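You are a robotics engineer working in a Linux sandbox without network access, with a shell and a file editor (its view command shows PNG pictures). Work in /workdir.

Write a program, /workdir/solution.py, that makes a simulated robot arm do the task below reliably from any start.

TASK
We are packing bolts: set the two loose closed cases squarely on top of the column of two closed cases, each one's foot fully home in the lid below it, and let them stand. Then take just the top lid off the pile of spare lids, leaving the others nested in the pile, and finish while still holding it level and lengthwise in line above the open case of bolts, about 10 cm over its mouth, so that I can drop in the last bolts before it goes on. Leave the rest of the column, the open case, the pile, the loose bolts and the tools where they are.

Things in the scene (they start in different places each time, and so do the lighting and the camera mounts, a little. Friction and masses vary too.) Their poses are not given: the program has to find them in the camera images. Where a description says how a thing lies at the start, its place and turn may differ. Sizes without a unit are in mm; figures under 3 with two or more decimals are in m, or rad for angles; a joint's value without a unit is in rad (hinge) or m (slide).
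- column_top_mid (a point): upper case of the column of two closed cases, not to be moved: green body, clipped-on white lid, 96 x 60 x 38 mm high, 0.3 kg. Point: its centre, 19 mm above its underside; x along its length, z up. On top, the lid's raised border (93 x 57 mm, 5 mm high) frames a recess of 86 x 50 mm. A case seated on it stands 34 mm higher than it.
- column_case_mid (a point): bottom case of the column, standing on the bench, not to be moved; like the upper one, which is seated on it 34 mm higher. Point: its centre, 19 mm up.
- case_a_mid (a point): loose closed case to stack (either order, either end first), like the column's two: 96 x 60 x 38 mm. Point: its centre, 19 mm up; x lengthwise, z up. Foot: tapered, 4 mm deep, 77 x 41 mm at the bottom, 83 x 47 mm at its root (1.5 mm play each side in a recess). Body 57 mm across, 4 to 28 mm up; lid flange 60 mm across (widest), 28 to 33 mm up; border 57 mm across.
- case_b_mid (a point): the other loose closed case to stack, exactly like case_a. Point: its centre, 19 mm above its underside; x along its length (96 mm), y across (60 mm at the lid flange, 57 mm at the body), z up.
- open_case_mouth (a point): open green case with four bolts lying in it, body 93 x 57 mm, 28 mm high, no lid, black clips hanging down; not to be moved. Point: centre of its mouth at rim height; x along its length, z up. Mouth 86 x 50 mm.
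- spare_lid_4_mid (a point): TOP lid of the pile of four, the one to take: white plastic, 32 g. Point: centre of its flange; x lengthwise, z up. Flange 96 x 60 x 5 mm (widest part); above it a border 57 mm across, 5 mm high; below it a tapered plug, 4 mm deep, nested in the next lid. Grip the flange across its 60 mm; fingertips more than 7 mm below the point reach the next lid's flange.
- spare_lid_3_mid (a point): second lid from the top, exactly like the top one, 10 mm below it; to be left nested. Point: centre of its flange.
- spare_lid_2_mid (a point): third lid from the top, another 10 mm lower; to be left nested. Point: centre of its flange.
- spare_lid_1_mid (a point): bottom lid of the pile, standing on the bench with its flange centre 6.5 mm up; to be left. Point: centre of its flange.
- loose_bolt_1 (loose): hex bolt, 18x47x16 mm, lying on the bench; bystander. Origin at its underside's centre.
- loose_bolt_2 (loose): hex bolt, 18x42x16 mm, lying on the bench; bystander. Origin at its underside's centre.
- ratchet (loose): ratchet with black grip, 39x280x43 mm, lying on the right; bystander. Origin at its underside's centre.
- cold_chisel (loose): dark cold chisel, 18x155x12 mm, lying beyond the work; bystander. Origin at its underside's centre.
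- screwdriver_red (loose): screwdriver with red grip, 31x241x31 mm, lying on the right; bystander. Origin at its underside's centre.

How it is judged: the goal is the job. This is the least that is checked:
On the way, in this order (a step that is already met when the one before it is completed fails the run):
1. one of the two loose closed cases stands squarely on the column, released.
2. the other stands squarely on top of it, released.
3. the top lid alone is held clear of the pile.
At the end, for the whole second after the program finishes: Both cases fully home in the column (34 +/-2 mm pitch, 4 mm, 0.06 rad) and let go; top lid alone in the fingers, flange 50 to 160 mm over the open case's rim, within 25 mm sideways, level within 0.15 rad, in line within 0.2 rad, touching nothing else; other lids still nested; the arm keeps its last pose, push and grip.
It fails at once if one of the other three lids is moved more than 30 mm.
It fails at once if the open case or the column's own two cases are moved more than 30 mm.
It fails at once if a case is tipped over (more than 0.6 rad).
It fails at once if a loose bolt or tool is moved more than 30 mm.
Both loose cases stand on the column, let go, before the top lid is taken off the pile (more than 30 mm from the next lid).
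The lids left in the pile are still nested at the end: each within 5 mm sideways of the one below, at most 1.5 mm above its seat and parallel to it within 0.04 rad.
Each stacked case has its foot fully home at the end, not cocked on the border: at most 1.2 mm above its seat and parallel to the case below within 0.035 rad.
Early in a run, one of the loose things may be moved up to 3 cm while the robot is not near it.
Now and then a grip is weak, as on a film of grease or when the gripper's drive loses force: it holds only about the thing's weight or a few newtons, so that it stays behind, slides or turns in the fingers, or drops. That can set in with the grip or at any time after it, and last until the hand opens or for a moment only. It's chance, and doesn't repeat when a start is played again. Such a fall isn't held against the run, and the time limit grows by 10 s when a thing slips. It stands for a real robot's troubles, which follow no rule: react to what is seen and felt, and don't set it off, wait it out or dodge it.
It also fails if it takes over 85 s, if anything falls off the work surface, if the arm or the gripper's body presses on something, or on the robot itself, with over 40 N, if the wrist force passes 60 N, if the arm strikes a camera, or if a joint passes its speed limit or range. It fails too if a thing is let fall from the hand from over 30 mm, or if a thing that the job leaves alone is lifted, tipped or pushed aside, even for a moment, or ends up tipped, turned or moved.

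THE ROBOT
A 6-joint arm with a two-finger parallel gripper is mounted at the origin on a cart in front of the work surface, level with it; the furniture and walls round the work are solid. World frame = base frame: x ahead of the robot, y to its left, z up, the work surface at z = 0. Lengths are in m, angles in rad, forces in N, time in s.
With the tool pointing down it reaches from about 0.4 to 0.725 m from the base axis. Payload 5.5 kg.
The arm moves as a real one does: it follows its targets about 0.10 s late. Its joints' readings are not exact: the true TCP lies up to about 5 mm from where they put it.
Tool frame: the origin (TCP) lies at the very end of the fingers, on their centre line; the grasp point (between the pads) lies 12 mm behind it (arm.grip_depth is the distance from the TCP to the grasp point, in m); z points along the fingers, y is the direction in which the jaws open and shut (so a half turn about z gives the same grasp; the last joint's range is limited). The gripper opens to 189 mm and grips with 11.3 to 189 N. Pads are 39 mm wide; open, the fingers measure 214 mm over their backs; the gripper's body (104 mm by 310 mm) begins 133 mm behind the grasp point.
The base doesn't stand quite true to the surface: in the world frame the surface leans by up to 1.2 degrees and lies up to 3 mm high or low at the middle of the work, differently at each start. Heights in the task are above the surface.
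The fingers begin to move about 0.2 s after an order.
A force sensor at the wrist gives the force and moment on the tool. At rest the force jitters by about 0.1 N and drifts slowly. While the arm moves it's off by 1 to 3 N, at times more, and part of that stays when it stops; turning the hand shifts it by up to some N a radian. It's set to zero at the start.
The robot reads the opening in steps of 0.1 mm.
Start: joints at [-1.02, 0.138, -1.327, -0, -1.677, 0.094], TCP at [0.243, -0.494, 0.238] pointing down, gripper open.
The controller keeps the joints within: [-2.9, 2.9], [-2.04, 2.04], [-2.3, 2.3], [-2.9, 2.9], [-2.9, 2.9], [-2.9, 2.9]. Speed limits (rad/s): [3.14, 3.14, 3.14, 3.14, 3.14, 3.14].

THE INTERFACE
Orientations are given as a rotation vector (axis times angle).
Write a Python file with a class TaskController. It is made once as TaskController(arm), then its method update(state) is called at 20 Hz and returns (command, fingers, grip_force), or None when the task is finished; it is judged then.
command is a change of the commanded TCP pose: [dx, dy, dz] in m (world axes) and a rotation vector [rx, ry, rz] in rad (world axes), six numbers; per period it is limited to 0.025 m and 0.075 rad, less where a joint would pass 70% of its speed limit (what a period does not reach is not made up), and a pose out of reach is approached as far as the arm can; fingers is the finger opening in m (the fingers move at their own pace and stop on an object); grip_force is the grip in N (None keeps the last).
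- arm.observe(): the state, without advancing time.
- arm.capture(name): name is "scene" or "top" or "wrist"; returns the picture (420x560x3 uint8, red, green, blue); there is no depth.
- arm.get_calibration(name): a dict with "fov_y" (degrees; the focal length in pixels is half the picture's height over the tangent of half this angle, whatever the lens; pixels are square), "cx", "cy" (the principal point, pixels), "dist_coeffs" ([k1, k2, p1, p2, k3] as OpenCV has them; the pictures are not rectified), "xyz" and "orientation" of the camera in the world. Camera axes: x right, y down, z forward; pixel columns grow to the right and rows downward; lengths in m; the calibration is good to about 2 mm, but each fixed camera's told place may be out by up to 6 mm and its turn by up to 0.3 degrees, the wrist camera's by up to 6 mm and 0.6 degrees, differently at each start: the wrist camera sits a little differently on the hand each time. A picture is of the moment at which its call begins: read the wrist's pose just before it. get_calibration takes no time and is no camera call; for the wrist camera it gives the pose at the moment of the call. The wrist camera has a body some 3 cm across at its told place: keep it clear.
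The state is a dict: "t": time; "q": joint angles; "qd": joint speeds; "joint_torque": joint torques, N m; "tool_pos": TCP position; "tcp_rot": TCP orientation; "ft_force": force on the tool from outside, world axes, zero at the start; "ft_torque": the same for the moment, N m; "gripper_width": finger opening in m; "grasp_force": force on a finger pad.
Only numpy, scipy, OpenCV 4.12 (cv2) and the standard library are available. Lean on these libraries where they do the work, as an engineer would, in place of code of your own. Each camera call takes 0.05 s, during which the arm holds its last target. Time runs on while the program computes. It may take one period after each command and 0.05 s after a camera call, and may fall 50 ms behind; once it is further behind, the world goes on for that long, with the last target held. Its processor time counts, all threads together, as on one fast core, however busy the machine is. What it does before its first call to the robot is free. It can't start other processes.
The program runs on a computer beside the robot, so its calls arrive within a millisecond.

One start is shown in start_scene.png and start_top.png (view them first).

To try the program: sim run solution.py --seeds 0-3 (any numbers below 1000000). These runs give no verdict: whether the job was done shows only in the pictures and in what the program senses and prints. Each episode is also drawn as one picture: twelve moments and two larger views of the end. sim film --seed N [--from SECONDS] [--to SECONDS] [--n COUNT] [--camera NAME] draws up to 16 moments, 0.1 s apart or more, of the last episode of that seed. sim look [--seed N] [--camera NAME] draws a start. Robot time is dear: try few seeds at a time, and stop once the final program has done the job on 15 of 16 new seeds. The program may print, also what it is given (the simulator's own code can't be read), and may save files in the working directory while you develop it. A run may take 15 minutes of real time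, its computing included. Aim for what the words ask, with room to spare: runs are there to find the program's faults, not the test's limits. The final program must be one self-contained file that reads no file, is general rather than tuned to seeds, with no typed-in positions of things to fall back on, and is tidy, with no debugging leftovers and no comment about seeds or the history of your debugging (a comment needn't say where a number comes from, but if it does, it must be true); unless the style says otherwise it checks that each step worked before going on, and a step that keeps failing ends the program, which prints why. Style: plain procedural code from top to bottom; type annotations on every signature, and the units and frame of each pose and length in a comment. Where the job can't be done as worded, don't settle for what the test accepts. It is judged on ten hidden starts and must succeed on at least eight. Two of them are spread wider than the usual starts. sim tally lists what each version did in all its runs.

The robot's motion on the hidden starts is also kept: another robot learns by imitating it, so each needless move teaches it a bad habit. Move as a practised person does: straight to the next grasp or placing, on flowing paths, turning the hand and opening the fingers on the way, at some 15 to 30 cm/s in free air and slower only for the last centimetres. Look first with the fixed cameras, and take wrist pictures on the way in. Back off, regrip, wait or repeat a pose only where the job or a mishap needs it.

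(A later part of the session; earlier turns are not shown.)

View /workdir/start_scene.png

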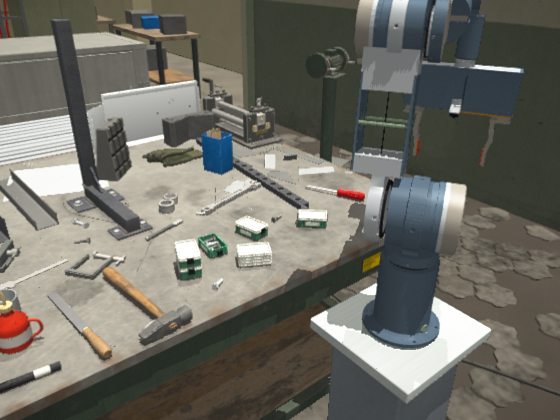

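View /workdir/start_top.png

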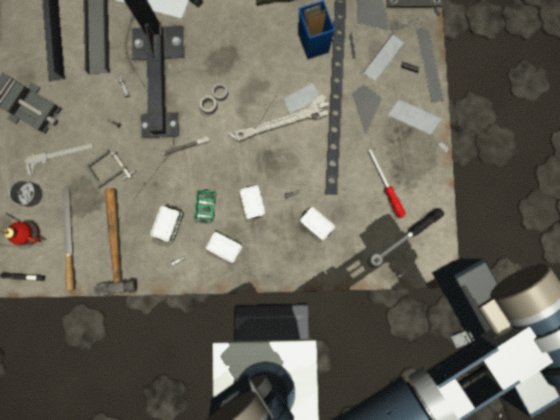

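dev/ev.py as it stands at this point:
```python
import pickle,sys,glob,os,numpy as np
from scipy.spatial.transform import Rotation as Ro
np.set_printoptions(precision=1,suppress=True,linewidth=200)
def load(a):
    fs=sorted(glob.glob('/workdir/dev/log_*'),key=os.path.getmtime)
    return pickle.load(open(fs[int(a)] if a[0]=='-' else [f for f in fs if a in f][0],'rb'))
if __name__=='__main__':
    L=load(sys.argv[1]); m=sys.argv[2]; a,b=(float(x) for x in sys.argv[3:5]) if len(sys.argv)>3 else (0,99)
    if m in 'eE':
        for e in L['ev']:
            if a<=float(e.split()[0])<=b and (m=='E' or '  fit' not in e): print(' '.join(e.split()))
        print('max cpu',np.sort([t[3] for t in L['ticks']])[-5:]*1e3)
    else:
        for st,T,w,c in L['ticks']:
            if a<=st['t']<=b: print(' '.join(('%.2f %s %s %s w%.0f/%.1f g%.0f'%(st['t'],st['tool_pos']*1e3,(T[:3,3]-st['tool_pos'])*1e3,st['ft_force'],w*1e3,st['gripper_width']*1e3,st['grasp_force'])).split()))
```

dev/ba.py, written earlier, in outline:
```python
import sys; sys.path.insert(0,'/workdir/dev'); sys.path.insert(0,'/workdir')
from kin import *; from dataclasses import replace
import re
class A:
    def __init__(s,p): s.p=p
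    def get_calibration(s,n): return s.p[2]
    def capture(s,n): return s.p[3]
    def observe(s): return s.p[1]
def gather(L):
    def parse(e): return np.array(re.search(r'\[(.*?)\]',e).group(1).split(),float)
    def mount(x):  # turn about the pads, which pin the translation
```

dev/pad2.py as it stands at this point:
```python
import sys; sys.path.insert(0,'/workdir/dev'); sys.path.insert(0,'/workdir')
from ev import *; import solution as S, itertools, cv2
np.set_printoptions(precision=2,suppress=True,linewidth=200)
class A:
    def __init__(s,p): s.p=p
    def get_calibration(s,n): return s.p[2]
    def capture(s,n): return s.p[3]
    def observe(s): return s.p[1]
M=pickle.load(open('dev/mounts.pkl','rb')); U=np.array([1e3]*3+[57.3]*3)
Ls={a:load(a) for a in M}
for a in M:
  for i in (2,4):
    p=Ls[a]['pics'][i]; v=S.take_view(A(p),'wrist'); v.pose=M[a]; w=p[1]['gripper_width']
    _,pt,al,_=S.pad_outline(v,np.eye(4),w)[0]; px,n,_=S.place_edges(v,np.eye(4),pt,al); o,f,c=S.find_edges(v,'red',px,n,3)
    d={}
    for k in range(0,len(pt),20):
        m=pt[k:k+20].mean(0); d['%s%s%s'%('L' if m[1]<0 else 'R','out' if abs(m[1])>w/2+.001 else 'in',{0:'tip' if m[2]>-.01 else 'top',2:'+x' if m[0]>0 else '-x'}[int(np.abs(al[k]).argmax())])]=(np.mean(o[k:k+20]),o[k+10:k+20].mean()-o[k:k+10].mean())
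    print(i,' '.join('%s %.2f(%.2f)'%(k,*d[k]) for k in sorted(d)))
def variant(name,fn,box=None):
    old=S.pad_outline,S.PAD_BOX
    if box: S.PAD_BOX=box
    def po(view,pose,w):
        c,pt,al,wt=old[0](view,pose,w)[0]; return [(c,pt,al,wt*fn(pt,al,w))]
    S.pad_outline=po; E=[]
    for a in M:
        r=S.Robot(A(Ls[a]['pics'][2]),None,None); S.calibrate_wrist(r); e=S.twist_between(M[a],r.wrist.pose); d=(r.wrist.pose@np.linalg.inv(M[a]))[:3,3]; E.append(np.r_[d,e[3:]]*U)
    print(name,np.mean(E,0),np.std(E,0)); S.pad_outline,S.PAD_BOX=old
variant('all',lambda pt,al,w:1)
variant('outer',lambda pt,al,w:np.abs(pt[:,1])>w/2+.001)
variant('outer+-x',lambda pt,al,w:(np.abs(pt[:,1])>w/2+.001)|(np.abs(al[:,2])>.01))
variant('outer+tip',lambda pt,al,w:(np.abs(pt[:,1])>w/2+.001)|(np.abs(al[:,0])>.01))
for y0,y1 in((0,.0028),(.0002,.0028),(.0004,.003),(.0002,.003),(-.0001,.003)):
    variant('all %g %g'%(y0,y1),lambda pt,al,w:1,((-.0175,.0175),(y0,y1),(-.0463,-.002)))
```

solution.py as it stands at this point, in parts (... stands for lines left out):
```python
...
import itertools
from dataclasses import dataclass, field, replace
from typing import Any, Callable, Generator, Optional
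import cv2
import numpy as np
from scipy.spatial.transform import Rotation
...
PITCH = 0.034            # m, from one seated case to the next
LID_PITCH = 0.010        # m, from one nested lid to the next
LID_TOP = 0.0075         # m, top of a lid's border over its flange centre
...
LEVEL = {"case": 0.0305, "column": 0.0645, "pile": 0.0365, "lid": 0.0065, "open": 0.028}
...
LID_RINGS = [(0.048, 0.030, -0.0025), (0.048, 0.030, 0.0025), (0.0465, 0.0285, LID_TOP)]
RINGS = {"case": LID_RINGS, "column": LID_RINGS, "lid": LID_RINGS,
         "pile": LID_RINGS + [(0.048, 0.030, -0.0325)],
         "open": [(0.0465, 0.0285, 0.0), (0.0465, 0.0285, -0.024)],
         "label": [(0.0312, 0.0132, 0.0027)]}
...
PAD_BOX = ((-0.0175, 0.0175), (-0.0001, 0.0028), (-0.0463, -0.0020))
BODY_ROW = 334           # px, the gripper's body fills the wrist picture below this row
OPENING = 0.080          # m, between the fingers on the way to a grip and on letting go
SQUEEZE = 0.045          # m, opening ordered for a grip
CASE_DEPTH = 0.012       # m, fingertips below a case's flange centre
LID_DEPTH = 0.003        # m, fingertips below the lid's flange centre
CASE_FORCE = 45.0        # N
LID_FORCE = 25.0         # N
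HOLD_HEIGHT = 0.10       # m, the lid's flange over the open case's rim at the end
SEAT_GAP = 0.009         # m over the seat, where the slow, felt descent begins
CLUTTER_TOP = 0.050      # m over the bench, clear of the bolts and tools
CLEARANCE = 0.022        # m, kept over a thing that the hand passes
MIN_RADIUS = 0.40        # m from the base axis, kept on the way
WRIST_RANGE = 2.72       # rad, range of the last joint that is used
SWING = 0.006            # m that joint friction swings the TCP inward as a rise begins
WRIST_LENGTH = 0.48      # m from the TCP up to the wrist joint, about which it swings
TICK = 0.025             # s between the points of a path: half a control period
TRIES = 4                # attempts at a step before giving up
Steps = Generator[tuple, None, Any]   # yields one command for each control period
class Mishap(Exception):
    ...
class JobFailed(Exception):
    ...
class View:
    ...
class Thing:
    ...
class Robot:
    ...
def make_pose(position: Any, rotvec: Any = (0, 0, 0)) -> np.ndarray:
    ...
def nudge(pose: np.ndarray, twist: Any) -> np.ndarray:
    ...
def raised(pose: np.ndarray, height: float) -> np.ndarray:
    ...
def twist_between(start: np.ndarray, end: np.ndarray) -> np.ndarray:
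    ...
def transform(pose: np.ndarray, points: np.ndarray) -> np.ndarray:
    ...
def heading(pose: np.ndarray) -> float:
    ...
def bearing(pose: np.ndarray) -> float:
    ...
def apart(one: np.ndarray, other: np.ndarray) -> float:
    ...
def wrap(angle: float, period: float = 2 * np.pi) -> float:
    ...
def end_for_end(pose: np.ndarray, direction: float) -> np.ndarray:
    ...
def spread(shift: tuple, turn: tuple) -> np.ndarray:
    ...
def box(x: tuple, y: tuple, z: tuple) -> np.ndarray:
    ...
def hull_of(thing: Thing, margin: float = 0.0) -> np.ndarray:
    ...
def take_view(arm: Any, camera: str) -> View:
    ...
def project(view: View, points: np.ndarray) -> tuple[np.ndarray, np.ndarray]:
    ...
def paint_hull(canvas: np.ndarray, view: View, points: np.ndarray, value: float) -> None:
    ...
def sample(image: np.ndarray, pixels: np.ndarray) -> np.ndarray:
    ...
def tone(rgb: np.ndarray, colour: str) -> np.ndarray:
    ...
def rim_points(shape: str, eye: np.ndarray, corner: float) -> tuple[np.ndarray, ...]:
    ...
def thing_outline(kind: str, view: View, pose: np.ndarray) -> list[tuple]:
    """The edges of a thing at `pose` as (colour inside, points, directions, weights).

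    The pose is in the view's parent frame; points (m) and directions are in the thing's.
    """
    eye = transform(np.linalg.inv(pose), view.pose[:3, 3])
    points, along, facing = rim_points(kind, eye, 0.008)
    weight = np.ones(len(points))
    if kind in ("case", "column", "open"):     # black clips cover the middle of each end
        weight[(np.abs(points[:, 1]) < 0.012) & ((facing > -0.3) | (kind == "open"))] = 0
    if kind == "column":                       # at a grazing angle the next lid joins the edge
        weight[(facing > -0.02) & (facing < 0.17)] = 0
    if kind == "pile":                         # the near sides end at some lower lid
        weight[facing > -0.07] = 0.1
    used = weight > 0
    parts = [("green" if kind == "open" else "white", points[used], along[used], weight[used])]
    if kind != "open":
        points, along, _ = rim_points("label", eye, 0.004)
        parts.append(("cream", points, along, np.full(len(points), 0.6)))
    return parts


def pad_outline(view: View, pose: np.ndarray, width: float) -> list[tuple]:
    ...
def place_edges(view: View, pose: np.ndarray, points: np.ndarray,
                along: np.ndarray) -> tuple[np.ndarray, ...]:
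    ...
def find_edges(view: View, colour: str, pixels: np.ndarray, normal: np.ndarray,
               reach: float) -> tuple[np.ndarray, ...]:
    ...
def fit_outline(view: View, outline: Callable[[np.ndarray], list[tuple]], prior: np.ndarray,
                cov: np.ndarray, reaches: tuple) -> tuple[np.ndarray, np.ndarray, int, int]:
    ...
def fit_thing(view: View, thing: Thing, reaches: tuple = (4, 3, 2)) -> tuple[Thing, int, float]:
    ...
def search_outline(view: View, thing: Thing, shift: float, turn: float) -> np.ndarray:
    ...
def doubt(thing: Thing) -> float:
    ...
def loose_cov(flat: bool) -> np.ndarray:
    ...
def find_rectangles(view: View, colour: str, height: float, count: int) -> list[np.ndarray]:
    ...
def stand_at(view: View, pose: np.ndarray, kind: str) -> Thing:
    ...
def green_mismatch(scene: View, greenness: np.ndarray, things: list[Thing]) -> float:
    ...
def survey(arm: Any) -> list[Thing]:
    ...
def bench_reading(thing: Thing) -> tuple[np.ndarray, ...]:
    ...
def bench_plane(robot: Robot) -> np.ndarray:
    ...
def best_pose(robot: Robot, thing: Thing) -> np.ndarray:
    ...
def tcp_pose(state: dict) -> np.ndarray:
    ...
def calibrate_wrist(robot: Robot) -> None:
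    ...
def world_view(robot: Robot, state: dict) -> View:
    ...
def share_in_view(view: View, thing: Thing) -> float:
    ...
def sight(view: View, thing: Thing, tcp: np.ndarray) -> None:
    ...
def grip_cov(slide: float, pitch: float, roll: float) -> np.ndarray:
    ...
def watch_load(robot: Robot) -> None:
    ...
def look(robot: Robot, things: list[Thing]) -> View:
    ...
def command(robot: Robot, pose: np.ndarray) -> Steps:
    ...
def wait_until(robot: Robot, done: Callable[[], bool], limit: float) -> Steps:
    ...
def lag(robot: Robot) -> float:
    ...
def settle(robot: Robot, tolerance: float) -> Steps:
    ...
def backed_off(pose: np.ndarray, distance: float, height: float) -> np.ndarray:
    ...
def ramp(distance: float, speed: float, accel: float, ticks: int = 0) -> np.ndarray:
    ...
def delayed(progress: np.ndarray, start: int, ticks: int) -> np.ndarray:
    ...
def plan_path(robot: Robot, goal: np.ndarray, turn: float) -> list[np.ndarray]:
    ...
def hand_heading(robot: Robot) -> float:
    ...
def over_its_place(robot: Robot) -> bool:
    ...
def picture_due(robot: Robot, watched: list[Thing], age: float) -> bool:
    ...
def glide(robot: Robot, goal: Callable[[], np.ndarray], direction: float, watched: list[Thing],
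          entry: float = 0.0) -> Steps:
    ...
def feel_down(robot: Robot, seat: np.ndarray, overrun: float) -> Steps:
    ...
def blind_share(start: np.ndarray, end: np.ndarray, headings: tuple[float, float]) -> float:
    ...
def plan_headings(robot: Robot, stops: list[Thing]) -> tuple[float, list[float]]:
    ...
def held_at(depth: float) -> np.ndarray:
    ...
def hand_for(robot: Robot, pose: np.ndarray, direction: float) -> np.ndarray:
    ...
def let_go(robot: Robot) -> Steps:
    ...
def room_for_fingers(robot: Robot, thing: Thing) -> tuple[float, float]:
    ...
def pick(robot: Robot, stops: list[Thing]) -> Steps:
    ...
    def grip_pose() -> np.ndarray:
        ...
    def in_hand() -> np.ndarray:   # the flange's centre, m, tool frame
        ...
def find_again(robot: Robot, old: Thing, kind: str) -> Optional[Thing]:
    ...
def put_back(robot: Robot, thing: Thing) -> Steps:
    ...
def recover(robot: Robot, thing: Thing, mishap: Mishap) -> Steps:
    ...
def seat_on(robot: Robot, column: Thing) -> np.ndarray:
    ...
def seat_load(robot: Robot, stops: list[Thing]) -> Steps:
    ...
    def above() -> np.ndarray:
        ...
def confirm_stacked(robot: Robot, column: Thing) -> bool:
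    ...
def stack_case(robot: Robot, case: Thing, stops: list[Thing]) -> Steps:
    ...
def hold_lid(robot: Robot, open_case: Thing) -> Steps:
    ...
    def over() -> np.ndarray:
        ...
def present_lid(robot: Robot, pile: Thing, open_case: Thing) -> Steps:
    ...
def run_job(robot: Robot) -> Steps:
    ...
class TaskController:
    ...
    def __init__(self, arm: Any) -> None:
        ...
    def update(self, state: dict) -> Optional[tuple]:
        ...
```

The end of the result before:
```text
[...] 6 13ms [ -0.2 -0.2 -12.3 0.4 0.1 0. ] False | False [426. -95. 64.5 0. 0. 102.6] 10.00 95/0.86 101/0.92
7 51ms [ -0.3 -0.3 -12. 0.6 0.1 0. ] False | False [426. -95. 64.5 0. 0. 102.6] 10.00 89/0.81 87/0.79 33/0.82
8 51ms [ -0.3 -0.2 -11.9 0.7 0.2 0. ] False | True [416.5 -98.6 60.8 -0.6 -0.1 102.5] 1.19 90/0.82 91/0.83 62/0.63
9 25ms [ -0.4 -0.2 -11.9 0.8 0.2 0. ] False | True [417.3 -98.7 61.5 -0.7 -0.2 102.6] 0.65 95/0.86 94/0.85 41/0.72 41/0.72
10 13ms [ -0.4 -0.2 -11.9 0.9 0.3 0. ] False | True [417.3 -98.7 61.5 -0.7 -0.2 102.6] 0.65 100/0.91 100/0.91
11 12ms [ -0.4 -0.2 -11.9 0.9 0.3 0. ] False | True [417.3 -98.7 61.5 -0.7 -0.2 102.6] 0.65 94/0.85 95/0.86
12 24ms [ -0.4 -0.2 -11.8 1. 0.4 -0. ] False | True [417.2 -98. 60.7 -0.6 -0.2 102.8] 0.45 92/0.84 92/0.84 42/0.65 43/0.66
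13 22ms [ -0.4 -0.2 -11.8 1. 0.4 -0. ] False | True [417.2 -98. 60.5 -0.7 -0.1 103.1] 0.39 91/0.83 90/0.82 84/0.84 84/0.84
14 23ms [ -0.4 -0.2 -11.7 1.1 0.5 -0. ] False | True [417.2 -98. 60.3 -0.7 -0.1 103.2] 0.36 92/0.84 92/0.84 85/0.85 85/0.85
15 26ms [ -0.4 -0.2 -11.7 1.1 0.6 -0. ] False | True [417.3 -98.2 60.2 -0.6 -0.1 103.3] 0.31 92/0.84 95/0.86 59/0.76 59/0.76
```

```bash
cd /workdir; cat > dev/ov.py <<'E'
import sys; sys.path.insert(0,'/workdir/dev'); sys.path.insert(0,'/workdir')
from ev import *; import solution as S, cv2
class A:
    def __init__(s,p): s.p=p
    def get_calibration(s,n): return s.p[2]
    def capture(s,n): return s.p[3]
    def observe(s): return s.p[1]
def show(p): return np.r_[p[:3,3]*1e3, np.degrees([p[0,2],p[1,2],S.heading(p)])]
def overlay(a,i,kind,x,load_=True,Z=6):
    L=load(a); a0=A(L['pics'][2]); r=S.Robot(a0,a0.observe(),None); S.calibrate_wrist(r); a0.p=L['pics'][i]
    r.wrist.image=a0.p[3].astype('f4')
    if load_: r.load=S.Thing('case',S.held_at(.0113),None,.0305)
    v=S.world_view(r,a0.p[1]); t=S.Thing(kind,S.make_pose(np.array(x[:3])/1e3,(0,0,np.radians(x[3]))),4*S.loose_cov(True),0)
    f,m,sh=S.fit_thing(v,t); print(a,i,show(f.pose),m,round(sh,2)); p=f.pose
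    im=cv2.resize(v.image[...,::-1]*(0.7+0.3*v.clear[...,None]),None,fx=Z,fy=Z,interpolation=cv2.INTER_CUBIC).clip(0,255).astype('uint8')
    for col,pt,al,w in S.thing_outline(kind,v,p):
        px,nm,_=S.place_edges(v,p,pt,al); o,f,c=S.find_edges(v,col,px,nm,2)
        for a_,b,ff in zip(px,px+o[:,None]*nm,f):
            cv2.circle(im,tuple(np.round((a_+.5)*Z-.5).astype(int)),2,(255,0,0),-1)
            if ff: cv2.circle(im,tuple(np.round((b+.5)*Z-.5).astype(int)),2,(0,0,255),-1)
    return cv2.getRectSubPix(im,(660,840),tuple(px.mean(0)*Z))
def sheet(ims):
    while len(ims)%3: ims.append(ims[0]*0)
    cv2.imwrite('/workdir/dev/m.png',np.vstack([np.hstack(ims[i:i+3]) for i in range(0,len(ims),3)]))
if __name__=='__main__':
    c=(417.3,-98.3,60,103.6); d=(681,168,61.2,-4.6)
    sheet([overlay('224320351',i,'column',c) for i in (8,9,12,13)]+[overlay('224302874',i,'column',d) for i in (9,10)])
E
python3 dev/ov.py
```

View /workdir/dev/m.png

```text
224320351 8 [416.5 -98.6  60.7  -0.6  -0.1 102.6] 62 0.63
224320351 9 [417.8 -98.7  62.2  -0.   -0.1 102.8] 41 0.72
224320351 12 [417.  -97.4  57.   -0.   -0.1 103.5] 41 0.64
224320351 13 [417.2 -98.   60.   -0.2  -0.1 103.6] 84 0.84
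224302874 9 [680.6 169.2  61.9  -0.5   0.4  -4.5] 95 0.97
224302874 10 [681.  168.3  62.3  -0.   -0.   -4.3] 33 0.5
```

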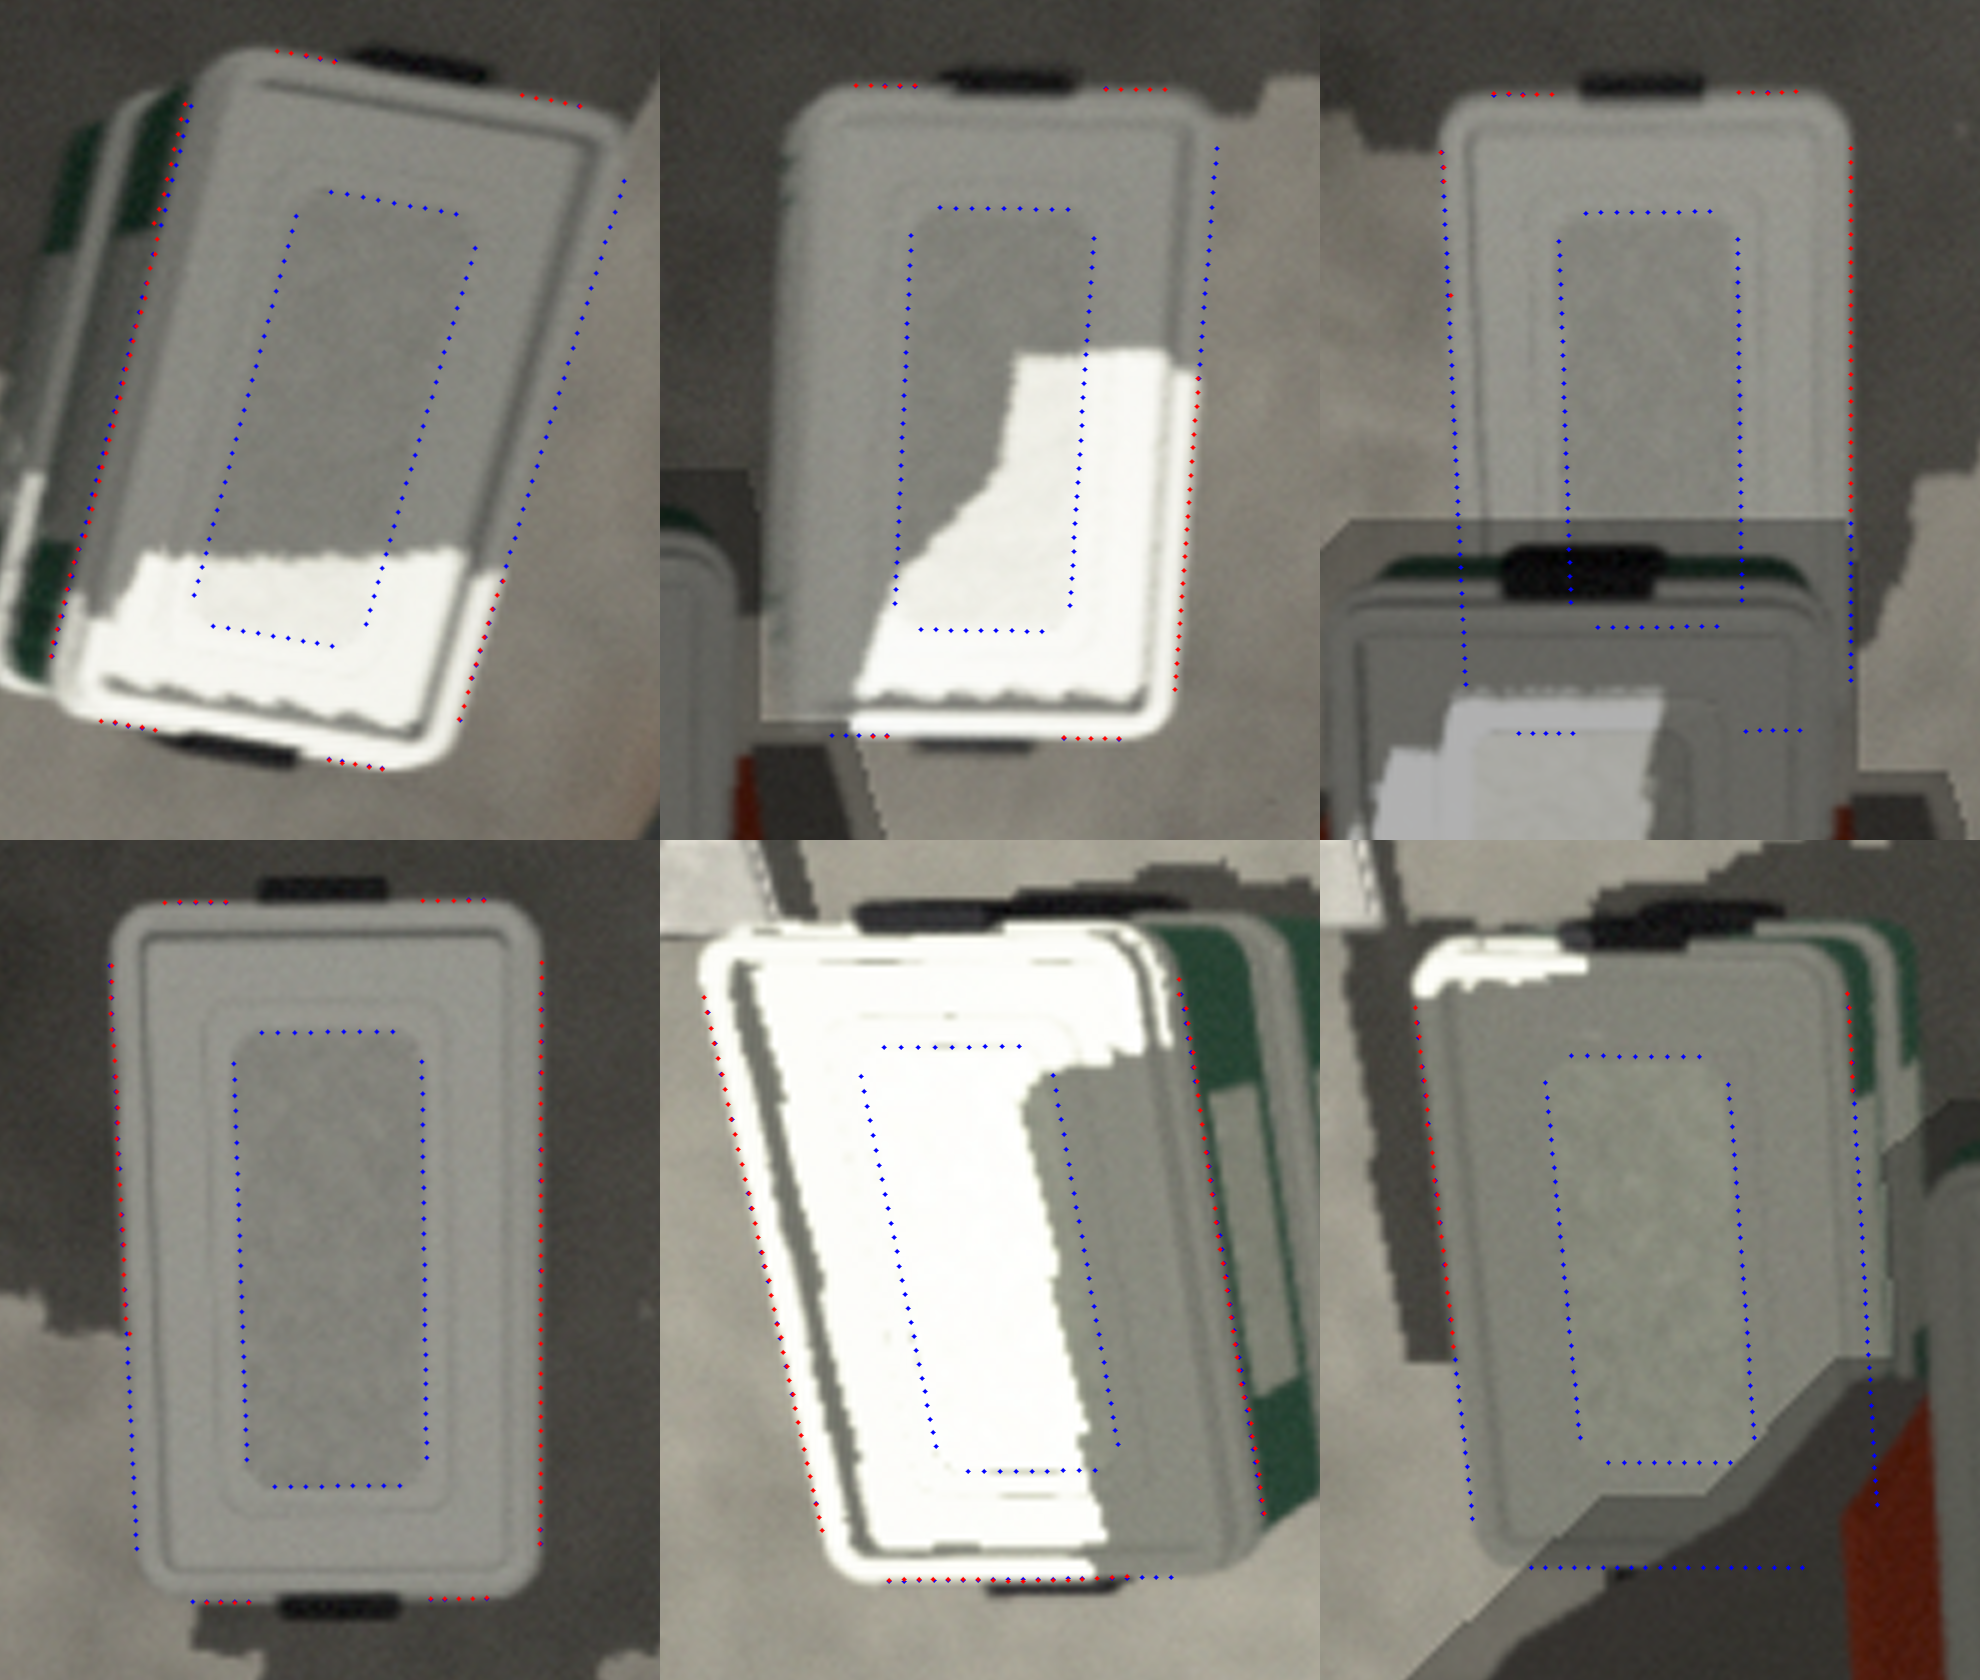

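```bash
cd /workdir; python3 - <<'E'
s=open('solution.py').read()
def rep(a,b):
    global s
    assert s.count(a)==1,a
    s=s.replace(a,b)
rep('''    if kind == "column":                       # at a grazing''','''    if kind in ("case", "column"):             # a pale sticker adjoins the middle of each side
        weight[(np.abs(points[:, 0]) < 0.028) & (facing > 0.06) & (facing < 0.45)] = 0
    if kind == "column":                       # at a grazing''')
open('solution.py','w').write(s)
E
cat > dev/tones.py <<'E'
import sys; sys.path.insert(0,'/workdir/dev'); sys.path.insert(0,'/workdir')
sys.argv=sys.argv[:1]
import shutil; shutil.copy('dev/mounts.pkl','dev/mounts0.pkl')
from ba import *
shutil.copy('dev/mounts0.pkl','dev/mounts.pkl')
import cv2
logs=['224060728','224285686','224320351','224302874','224292839']
old=S.tone
def mk(kw,kl):
    def tone(rgb,c):
        r,g,b=rgb[...,0],rgb[...,1],rgb[...,2]
        if c=='white': return np.maximum(np.minimum(r,b)-kw*np.maximum(r-b,0),0)+10
        if c=='cream': return (100/(b+10))**kl
        return old(rgb,c)
    return tone
Ls={a:load(a) for a in logs}
for a,L in Ls.items():
    r=S.Robot(A(L['pics'][2]),None,None); S.calibrate_wrist(r); L['mount']=r.wrist.pose
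D={}
for a,L in Ls.items():
    S.tone=mk(0,3); th,_=gather(L); D[a]=[]
    for p in L['pics'][3:]:
        st=p[1]; v=S.take_view(A(p),'wrist'); v.pose=L['mount']; r=S.Robot(None,st,None,wrist=v)
        if st['gripper_width']<0.065: r.load=S.Thing('case',S.held_at(.011),None,.0305)
        w=S.world_view(r,st)
        for k,(kind,P,t1) in enumerate(th):
            t=S.Thing(kind,P,4*S.loose_cov(True),0)
            if 1.5<st['t']<t1 and S.share_in_view(w,t)>0.6 and S.apart(S.tcp_pose(st),P)<.22:
                t.pose=S.search_outline(w,t,.006,.0)
                if S.fit_thing(w,t,(5,3,2,2))[2]>.5: D[a].append((k,w,t,st))
for kw,kl in((0,.1),(0,3),(0,4),(0,6),(1,4),(2,4)):
    S.tone=mk(kw,kl); out=[]
    for a in D:
        R=[(k,)+S.fit_thing(w,t,(5,3,2,2))+(st,) for k,w,t,st in D[a]]; dev=[];vel=[]
        for k in range(4):
            P=np.array([np.r_[f.pose[:3,3]*1e3,S.heading(f.pose)*57.3] for kk,f,m,sh,st in R if kk==k])
            V=np.array([(fk(st['q']+.001*st['qd'],X)-fk(st['q'],X))[:3,3]*1e3 for kk,f,m,sh,st in R if kk==k])
            if len(P)>1: dev.append(P-P.mean(0)); vel.append(V-V.mean(0))
        dev=np.vstack(dev);vel=np.vstack(vel)
        out.append('%d %.2f %s dt%.1f'%(np.mean([r[2] for r in R]),np.mean([r[3] for r in R]),np.sqrt((dev**2).mean(0)),(dev[:,:2]*vel[:,:2]).sum()/(vel[:,:2]**2).sum()))
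    print(kw,kl,' | '.join(out))
E
python3 dev/tones.py
```

```text
0 0.1 93 0.93 [0.37 0.66 0.91 0.12] dt1.1 | 76 0.81 [5.15 3.15 7.99 0.76] dt-5.4 | 89 0.89 [1.73 2.14 2.42 0.52] dt2.9 | 88 0.82 [2.9  4.54 6.97 0.17] dt-2.0 | 85 0.78 [1.48 2.7  4.13 0.18] dt0.9
0 3 95 0.92 [0.4  0.54 1.02 0.11] dt1.2 | 81 0.79 [4.12 2.9  6.19 0.76] dt-6.6 | 119 0.89 [1.6  1.93 2.38 0.53] dt3.0 | 91 0.82 [2.92 4.49 6.99 0.16] dt-1.5 | 97 0.75 [2.   1.91 3.67 0.31] dt-1.6
0 4 100 0.91 [0.43 0.6  1.21 0.12] dt1.7 | 83 0.76 [4.18 2.84 6.1  0.77] dt-6.2 | 125 0.88 [1.1  1.32 1.75 0.33] dt2.7 | 91 0.81 [2.92 4.44 6.96 0.16] dt-1.6 | 103 0.74 [1.96 1.97 3.76 0.32] dt-2.2
0 6 108 0.88 [0.41 0.59 1.23 0.13] dt1.0 | 88 0.74 [4.22 2.74 6.03 0.77] dt-6.2 | 129 0.88 [1.12 1.28 1.85 0.31] dt2.4 | 89 0.78 [3.13 4.48 7.79 0.17] dt0.6 | 106 0.71 [1.73 1.66 3.33 0.38] dt-2.3
1 4 101 0.92 [0.42 0.59 1.15 0.11] dt1.7 | 85 0.78 [4.24 2.85 6.01 0.3 ] dt-6.8 | 125 0.89 [1.65 1.89 2.52 0.54] dt3.0 | 91 0.81 [2.91 4.45 6.95 0.17] dt-1.6 | 103 0.73 [2.   1.95 3.74 0.31] dt-1.7
2 4 101 0.92 [0.41 0.56 1.14 0.12] dt1.6 | 85 0.78 [4.36 2.84 6.11 0.31] dt-7.3 | 126 0.89 [1.7  1.91 2.67 0.55] dt3.0 | 91 0.81 [2.89 4.48 6.94 0.18] dt-1.6 | 101 0.72 [2.   1.95 3.72 0.31] dt-1.9
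```

```bash
cd /workdir; cat >> dev/tones.py <<'E'
S.tone=mk(1,4)
for a in D:
    for k,w,t,st in D[a]:
        f,m,sh=S.fit_thing(w,t,(5,3,2,2)); print(a[-4:],k,t.kind,'%.1f'%st['t'],(f.pose[:3,3]*1e3).round(1),round(S.heading(f.pose)*57.3,1),m,'%.2f'%sh,'sd',(np.sqrt(np.diag(f.cov)[:3])*1e3).round(1),'rel',(np.linalg.inv(S.tcp_pose(st))@f.pose)[:3,3].round(2))
E
sed -i 's/^for kw,kl in(.*/for kw,kl in():/' dev/tones.py; python3 dev/tones.py | tr -s ' ' | tail -n +20
```

```text
0728 2 pile 16.0 [453.6 293.9 37.8] 78.4 98 0.74 sd [0.6 0.9 2. ] rel [ 0. -0.01 0.05]
5686 0 case 3.1 [407.9 242.9 28.5] 76.0 79 0.82 sd [0.2 0.4 0.8] rel [-0.06 0.01 0.04]
5686 1 case 3.1 [561.8 155.3 36.2] 108.8 53 0.64 sd [2.3 1.3 3.3] rel [-0.01 -0.16 0.03]
5686 0 case 3.4 [408.2 242.6 28. ] 75.9 109 0.93 sd [0.1 0.2 0.7] rel [-0. -0. 0.03]
5686 1 case 3.4 [563.2 158.3 34.7] 109.1 40 0.57 sd [2.2 0.8 3. ] rel [ 0.04 -0.17 0.02]
5686 1 case 4.7 [579.3 155.8 10. ] 108.9 70 0.73 sd [1. 0.2 1.4] rel [ 0.04 -0.19 0.04]
5686 2 pile 5.6 [681.9 -26. 24.5] 146.2 83 0.70 sd [1.2 0.3 1.6] rel [ 0.08 -0.2 0.09]
5686 2 pile 5.9 [682.1 -26.7 17.1] 144.9 93 0.60 sd [1. 0.5 1.6] rel [ 0.01 -0.18 0.1 ]
5686 3 column 5.9 [ 537.1 -117.1 57.5] 95.7 74 0.84 sd [0.3 0.2 1.2] rel [ 0.09 -0.02 0.06]
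5686 1 case 8.9 [564.8 155.3 23.6] 108.8 45 0.75 sd [0.3 1. 1.9] rel [-0.11 -0.04 0.11]
5686 2 pile 8.9 [681.7 -29.4 30.6] 145.7 112 0.82 sd [0.6 0.2 1.1] rel [ 0.1 -0.1 0.1]
5686 1 case 9.2 [564.6 154.4 24.8] 108.9 108 0.91 sd [0.1 0.4 1. ] rel [-0.03 -0.02 0.09]
5686 2 pile 9.2 [692. -36.6 29.2] 145.7 72 0.92 sd [1.1 0.4 3. ] rel [ 0.19 -0.08 0.09]
5686 2 pile 11.2 [681.6 -26.4 20.9] 145.9 97 0.68 sd [0.9 0.2 2.2] rel [ 0.13 -0.1 0.12]
5686 2 pile 11.5 [680.8 -33. 26.1] 145.1 88 0.58 sd [1. 0.3 1.9] rel [ 0.04 -0.13 0.12]
5686 2 pile 11.8 [680.1 -23.2 24. ] 145.5 78 0.96 sd [1.5 1.1 2.7] rel [-0.05 -0.14 0.12]
5686 2 pile 14.4 [681.8 -27.7 26.8] 145.0 96 0.88 sd [0.3 1.3 2.6] rel [ 0.01 -0.08 0.14]
5686 2 pile 14.7 [681.4 -29.6 29.8] 145.7 123 0.88 sd [0.3 0.6 1.5] rel [ 0.01 -0.02 0.1 ]
5686 2 pile 15.1 [681.5 -29.3 29.6] 145.5 119 0.82 sd [0.3 0.4 1.1] rel [-0. -0. 0.04]
0351 1 case 2.7 [630.8 -43.8 28.6] 158.5 138 0.97 sd [0.2 0.1 0.8] rel [ 0.1 -0.02 0.1 ]
0351 3 column 2.7 [414. -98.1 54.4] 102.8 68 0.93 sd [1.8 0.7 3.1] rel [-0.05 0.15 0.07]
0351 0 case 3.0 [662.8 204.4 32.5] 146.5 53 0.98 sd [0.5 1.3 2.6] rel [-0. -0.13 0.07]
0351 1 case 3.0 [631. -44.2 27.7] 158.2 103 0.85 sd [0.2 0.3 0.9] rel [0.11 0.1 0.08]
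0351 0 case 3.4 [663.3 205.4 30.3] 145.0 103 0.90 sd [0.2 0.3 0.9] rel [ 0. -0.03 0.06]
0351 1 case 5.4 [629.5 -46.2 28.7] 158.0 114 0.85 sd [0.1 0.2 0.9] rel [0.15 0.05 0.09]
0351 1 case 5.7 [629.4 -46.2 29.2] 157.6 129 0.72 sd [0.3 0.1 1. ] rel [ 0.11 -0.06 0.09]
0351 3 column 5.7 [417.3 -98.5 61.4] 102.6 77 0.71 sd [0.4 0.2 0.8] rel [0.08 0.16 0.06]
0351 1 case 6.0 [630. -45.7 27.6] 158.9 80 1.00 sd [0.6 0.3 1.2] rel [ 0.05 -0.15 0.09]
0351 3 column 6.0 [417.8 -98.7 62.1] 102.8 78 0.82 sd [0.3 0.1 1.2] rel [0.05 0.07 0.06]
0351 2 pile 7.9 [ 414.8 -248.8 30.1] 163.1 189 0.99 sd [0.1 0.1 0.5] rel [0.14 0.03 0.05]
0351 2 pile 8.4 [ 414.8 -248.6 30.7] 163.0 196 1.00 sd [0.1 0.1 0.6] rel [0.15 0.03 0.08]
0351 2 pile 11.5 [ 414.8 -248.8 30.1] 163.0 189 0.99 sd [0.1 0.1 0.5] rel [0.14 0.04 0.06]
0351 1 case 12.2 [637.5 -36.7 17.3] 155.9 107 0.99 sd [0.8 0.6 1.3] rel [ 0. -0.22 0.11]
0351 2 pile 12.2 [ 415.6 -248.8 30.7] 163.2 195 1.00 sd [0.1 0.2 0.6] rel [0.14 0.06 0.1 ]
0351 1 case 12.5 [630.9 -43.6 27.5] 158.4 70 1.00 sd [0.3 0.4 1. ] rel [ 0.05 -0.14 0.1 ]
0351 2 pile 12.5 [ 415.9 -244.5 28. ] 162.8 88 0.59 sd [0.6 0.4 1.5] rel [0.09 0.15 0.1 ]
0351 1 case 12.9 [631.2 -44. 27.6] 158.4 77 0.99 sd [0.2 0.3 0.9] rel [ 0.04 -0.05 0.09]
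0351 1 case 13.2 [630.3 -44. 25.4] 157.8 112 0.73 sd [0.2 0.2 0.8] rel [ 0. -0.01 0.03]
0351 2 pile 15.4 [ 413.5 -244.8 27.1] 163.2 85 0.53 sd [0.5 0.4 1.6] rel [0.12 0.12 0.12]
0351 2 pile 17.2 [ 414.7 -248.8 30.1] 163.0 196 1.00 sd [0.1 0.1 0.6] rel [0.14 0.04 0.09]
0351 2 pile 17.4 [ 414.8 -248.8 30.2] 163.0 195 0.99 sd [0.1 0.1 0.6] rel [0.14 0.04 0.09]
0351 2 pile 17.7 [ 414.9 -249. 30.6] 163.2 186 0.95 sd [0.1 0.2 0.8] rel [0.14 0.03 0.12]
0351 2 pile 18.1 [ 414.8 -249.3 29.8] 163.3 146 0.87 sd [0.3 0.2 1.4] rel [0.09 0.05 0.13]
0351 2 pile 18.4 [ 414.5 -248.8 30.7] 162.8 149 0.95 sd [0.3 0.1 1. ] rel [0.03 0.03 0.13]
0351 2 pile 18.8 [ 414.6 -248.4 30.3] 163.0 144 0.98 sd [0.4 0.3 1.3] rel [0. 0. 0.12]
0351 2 pile 19.1 [ 418.5 -248.8 26.2] 162.4 123 0.74 sd [0.5 0.3 1.4] rel [ 0. -0.01 0.05]
2874 0 case 1.7 [ 522.9 -336.5 22.7] 144.9 95 1.00 sd [0.2 0.2 0.6] rel [ 0.02 -0.03 0.05]
2874 3 column 4.6 [681.7 158.1 67.3] -4.5 70 0.71 sd [0.9 1.6 2.6] rel [ 0.04 -0.16 0.05]
2874 3 column 4.9 [683.4 167.9 62.9] -4.3 34 0.76 sd [0.8 0.9 2.1] rel [ 0.02 -0.08 0.06]
2874 2 pile 7.7 [554.8 49.2 32.5] 71.0 95 0.80 sd [1.6 1.4 3.2] rel [-0.02 0.13 0.09]
2874 2 pile 8.1 [554.6 48.9 32. ] 71.0 96 0.77 sd [1.4 1.3 3. ] rel [-0.01 0.13 0.08]
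2874 2 pile 8.3 [554.6 49. 32. ] 70.9 96 0.80 sd [1.6 1.4 3.3] rel [-0.02 0.13 0.09]
2874 2 pile 10.5 [555. 49.4 32.6] 71.1 90 0.79 sd [1.8 1.5 3.3] rel [-0.03 0.12 0.1 ]
2874 2 pile 10.8 [554.6 48.9 31.8] 70.9 98 0.75 sd [1.2 1.2 2.5] rel [-0.01 0.12 0.09]
2874 2 pile 11.1 [554.3 48.7 31.5] 70.9 90 0.78 sd [1.7 1.5 3.2] rel [-0.03 0.12 0.1 ]
2874 2 pile 14.2 [551.3 39.9 28. ] 70.8 103 0.88 sd [0.6 1.2 1.9] rel [-0.07 0.19 0.11]
2874 1 case 14.5 [460.7 294.3 25.3] 23.2 105 0.95 sd [0.3 0.1 0.7] rel [-0.02 -0.02 0.07]
2874 2 pile 16.5 [554.2 48. 30.1] 70.9 115 0.73 sd [0.8 1.3 2. ] rel [-0.02 0.18 0.12]
2874 2 pile 16.8 [543.8 35.6 4.8] 70.4 98 0.95 sd [1.3 1. 2.3] rel [-0.08 0.16 0.14]
2874 2 pile 19.8 [550.3 41.6 29. ] 71.1 106 0.88 sd [1.2 0.9 2.5] rel [-0.09 0. 0.14]
2874 2 pile 20.1 [554.3 47.7 32.3] 71.0 91 0.73 sd [1.4 1.3 3.9] rel [-0.03 -0.01 0.11]
2874 2 pile 20.5 [554.6 48. 32.2] 70.9 83 0.68 sd [0.6 0.9 1.8] rel [-0. -0. 0.05]
2839 0 case 2.5 [539. -89.9 29.2] 113.0 120 0.84 sd [0.1 0.2 0.6] rel [-0. -0.01 0.03]
2839 1 case 4.4 [662.8 69.3 24.5] 61.9 115 0.85 sd [0.2 0.5 0.9] rel [ 0.05 -0.18 0.09]
2839 2 pile 5.0 [581.7 202.4 19.7] 23.7 102 0.67 sd [0.4 1.5 2.2] rel [ 0.11 -0.18 0.1 ]
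2839 2 pile 6.0 [579.8 197.5 23.8] 23.3 89 0.66 sd [0.3 1.3 2.8] rel [ 0.16 -0.12 0.1 ]
2839 3 column 6.3 [469.4 38.8 62.4] 13.5 104 0.87 sd [0.2 0.1 0.8] rel [0.08 0.01 0.06]
2839 3 column 6.8 [469.4 38.8 62.6] 13.6 113 0.84 sd [0.2 0.1 0.6] rel [0.11 0.01 0.05]
2839 3 column 7.1 [469.1 38.8 62.9] 13.6 94 0.76 sd [0.2 0.1 0.8] rel [0.08 0.01 0.05]
2839 2 pile 8.8 [579. 198.9 22.1] 23.3 73 0.54 sd [0.3 1.5 3. ] rel [ 0.14 -0.13 0.07]
2839 2 pile 9.0 [579. 199.1 21.8] 23.1 77 0.57 sd [0.3 1.5 3. ] rel [ 0.14 -0.13 0.07]
2839 2 pile 9.4 [580.6 197.8 24.6] 23.6 100 0.67 sd [0.4 1.2 2. ] rel [ 0.15 -0.13 0.1 ]
2839 1 case 9.7 [661.8 65.5 24.1] 61.9 111 0.96 sd [0.2 0.2 0.8] rel [0.13 0.05 0.11]
2839 2 pile 9.7 [579.3 194.1 30.1] 23.7 105 0.69 sd [0.2 0.4 0.8] rel [ 0.12 -0.1 0.1 ]
2839 1 case 10.1 [661.5 65. 25.2] 61.8 98 0.89 sd [0.1 0.2 0.9] rel [0.04 0.04 0.1 ]
2839 2 pile 10.1 [575.1 194.4 24.7] 23.9 83 0.57 sd [1.2 0.6 2.5] rel [ 0.09 -0.11 0.1 ]
2839 1 case 10.4 [661.7 64.9 26.9] 61.9 120 0.82 sd [0.2 0.2 0.7] rel [0. 0. 0.04]
2839 2 pile 10.4 [572. 194.5 23.3] 24.0 99 0.66 sd [1.1 0.3 1.4] rel [ 0.07 -0.14 0.04]
2839 2 pile 11.7 [580.6 200.3 31. ] 23.6 116 0.77 sd [0.6 0.3 0.8] rel [ 0.08 -0.13 0.02]
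2839 2 pile 12.3 [576.5 195. 25.4] 24.0 79 0.52 sd [1.1 0.8 2.9] rel [ 0.09 -0.11 0.13]
2839 2 pile 12.9 [580.8 197.9 23.8] 23.9 104 0.72 sd [0.4 1.1 2.1] rel [ 0.14 -0.13 0.12]
2839 2 pile 14.2 [580. 195.8 27.9] 22.9 84 0.58 sd [0.3 0.9 1.7] rel [ 0.14 -0.13 0.09]
2839 2 pile 14.4 [580.3 196.7 26.5] 23.0 91 0.65 sd [0.4 1. 1.8] rel [ 0.15 -0.13 0.09]
2839 2 pile 14.8 [580.3 196.3 26.4] 23.7 92 0.66 sd [0.4 1.2 2.3] rel [ 0.14 -0.13 0.13]
2839 2 pile 15.1 [577.2 198.3 31. ] 24.0 144 0.93 sd [0.2 0.3 0.9] rel [ 0.1 -0.08 0.13]
2839 2 pile 15.5 [578. 196.8 35. ] 23.9 126 0.82 sd [0.4 0.2 1.2] rel [ 0.03 -0.02 0.11]
2839 2 pile 15.8 [578.4 196.9 35.6] 24.1 136 0.82 sd [0.4 0.1 1. ] rel [-0. -0. 0.05]
```

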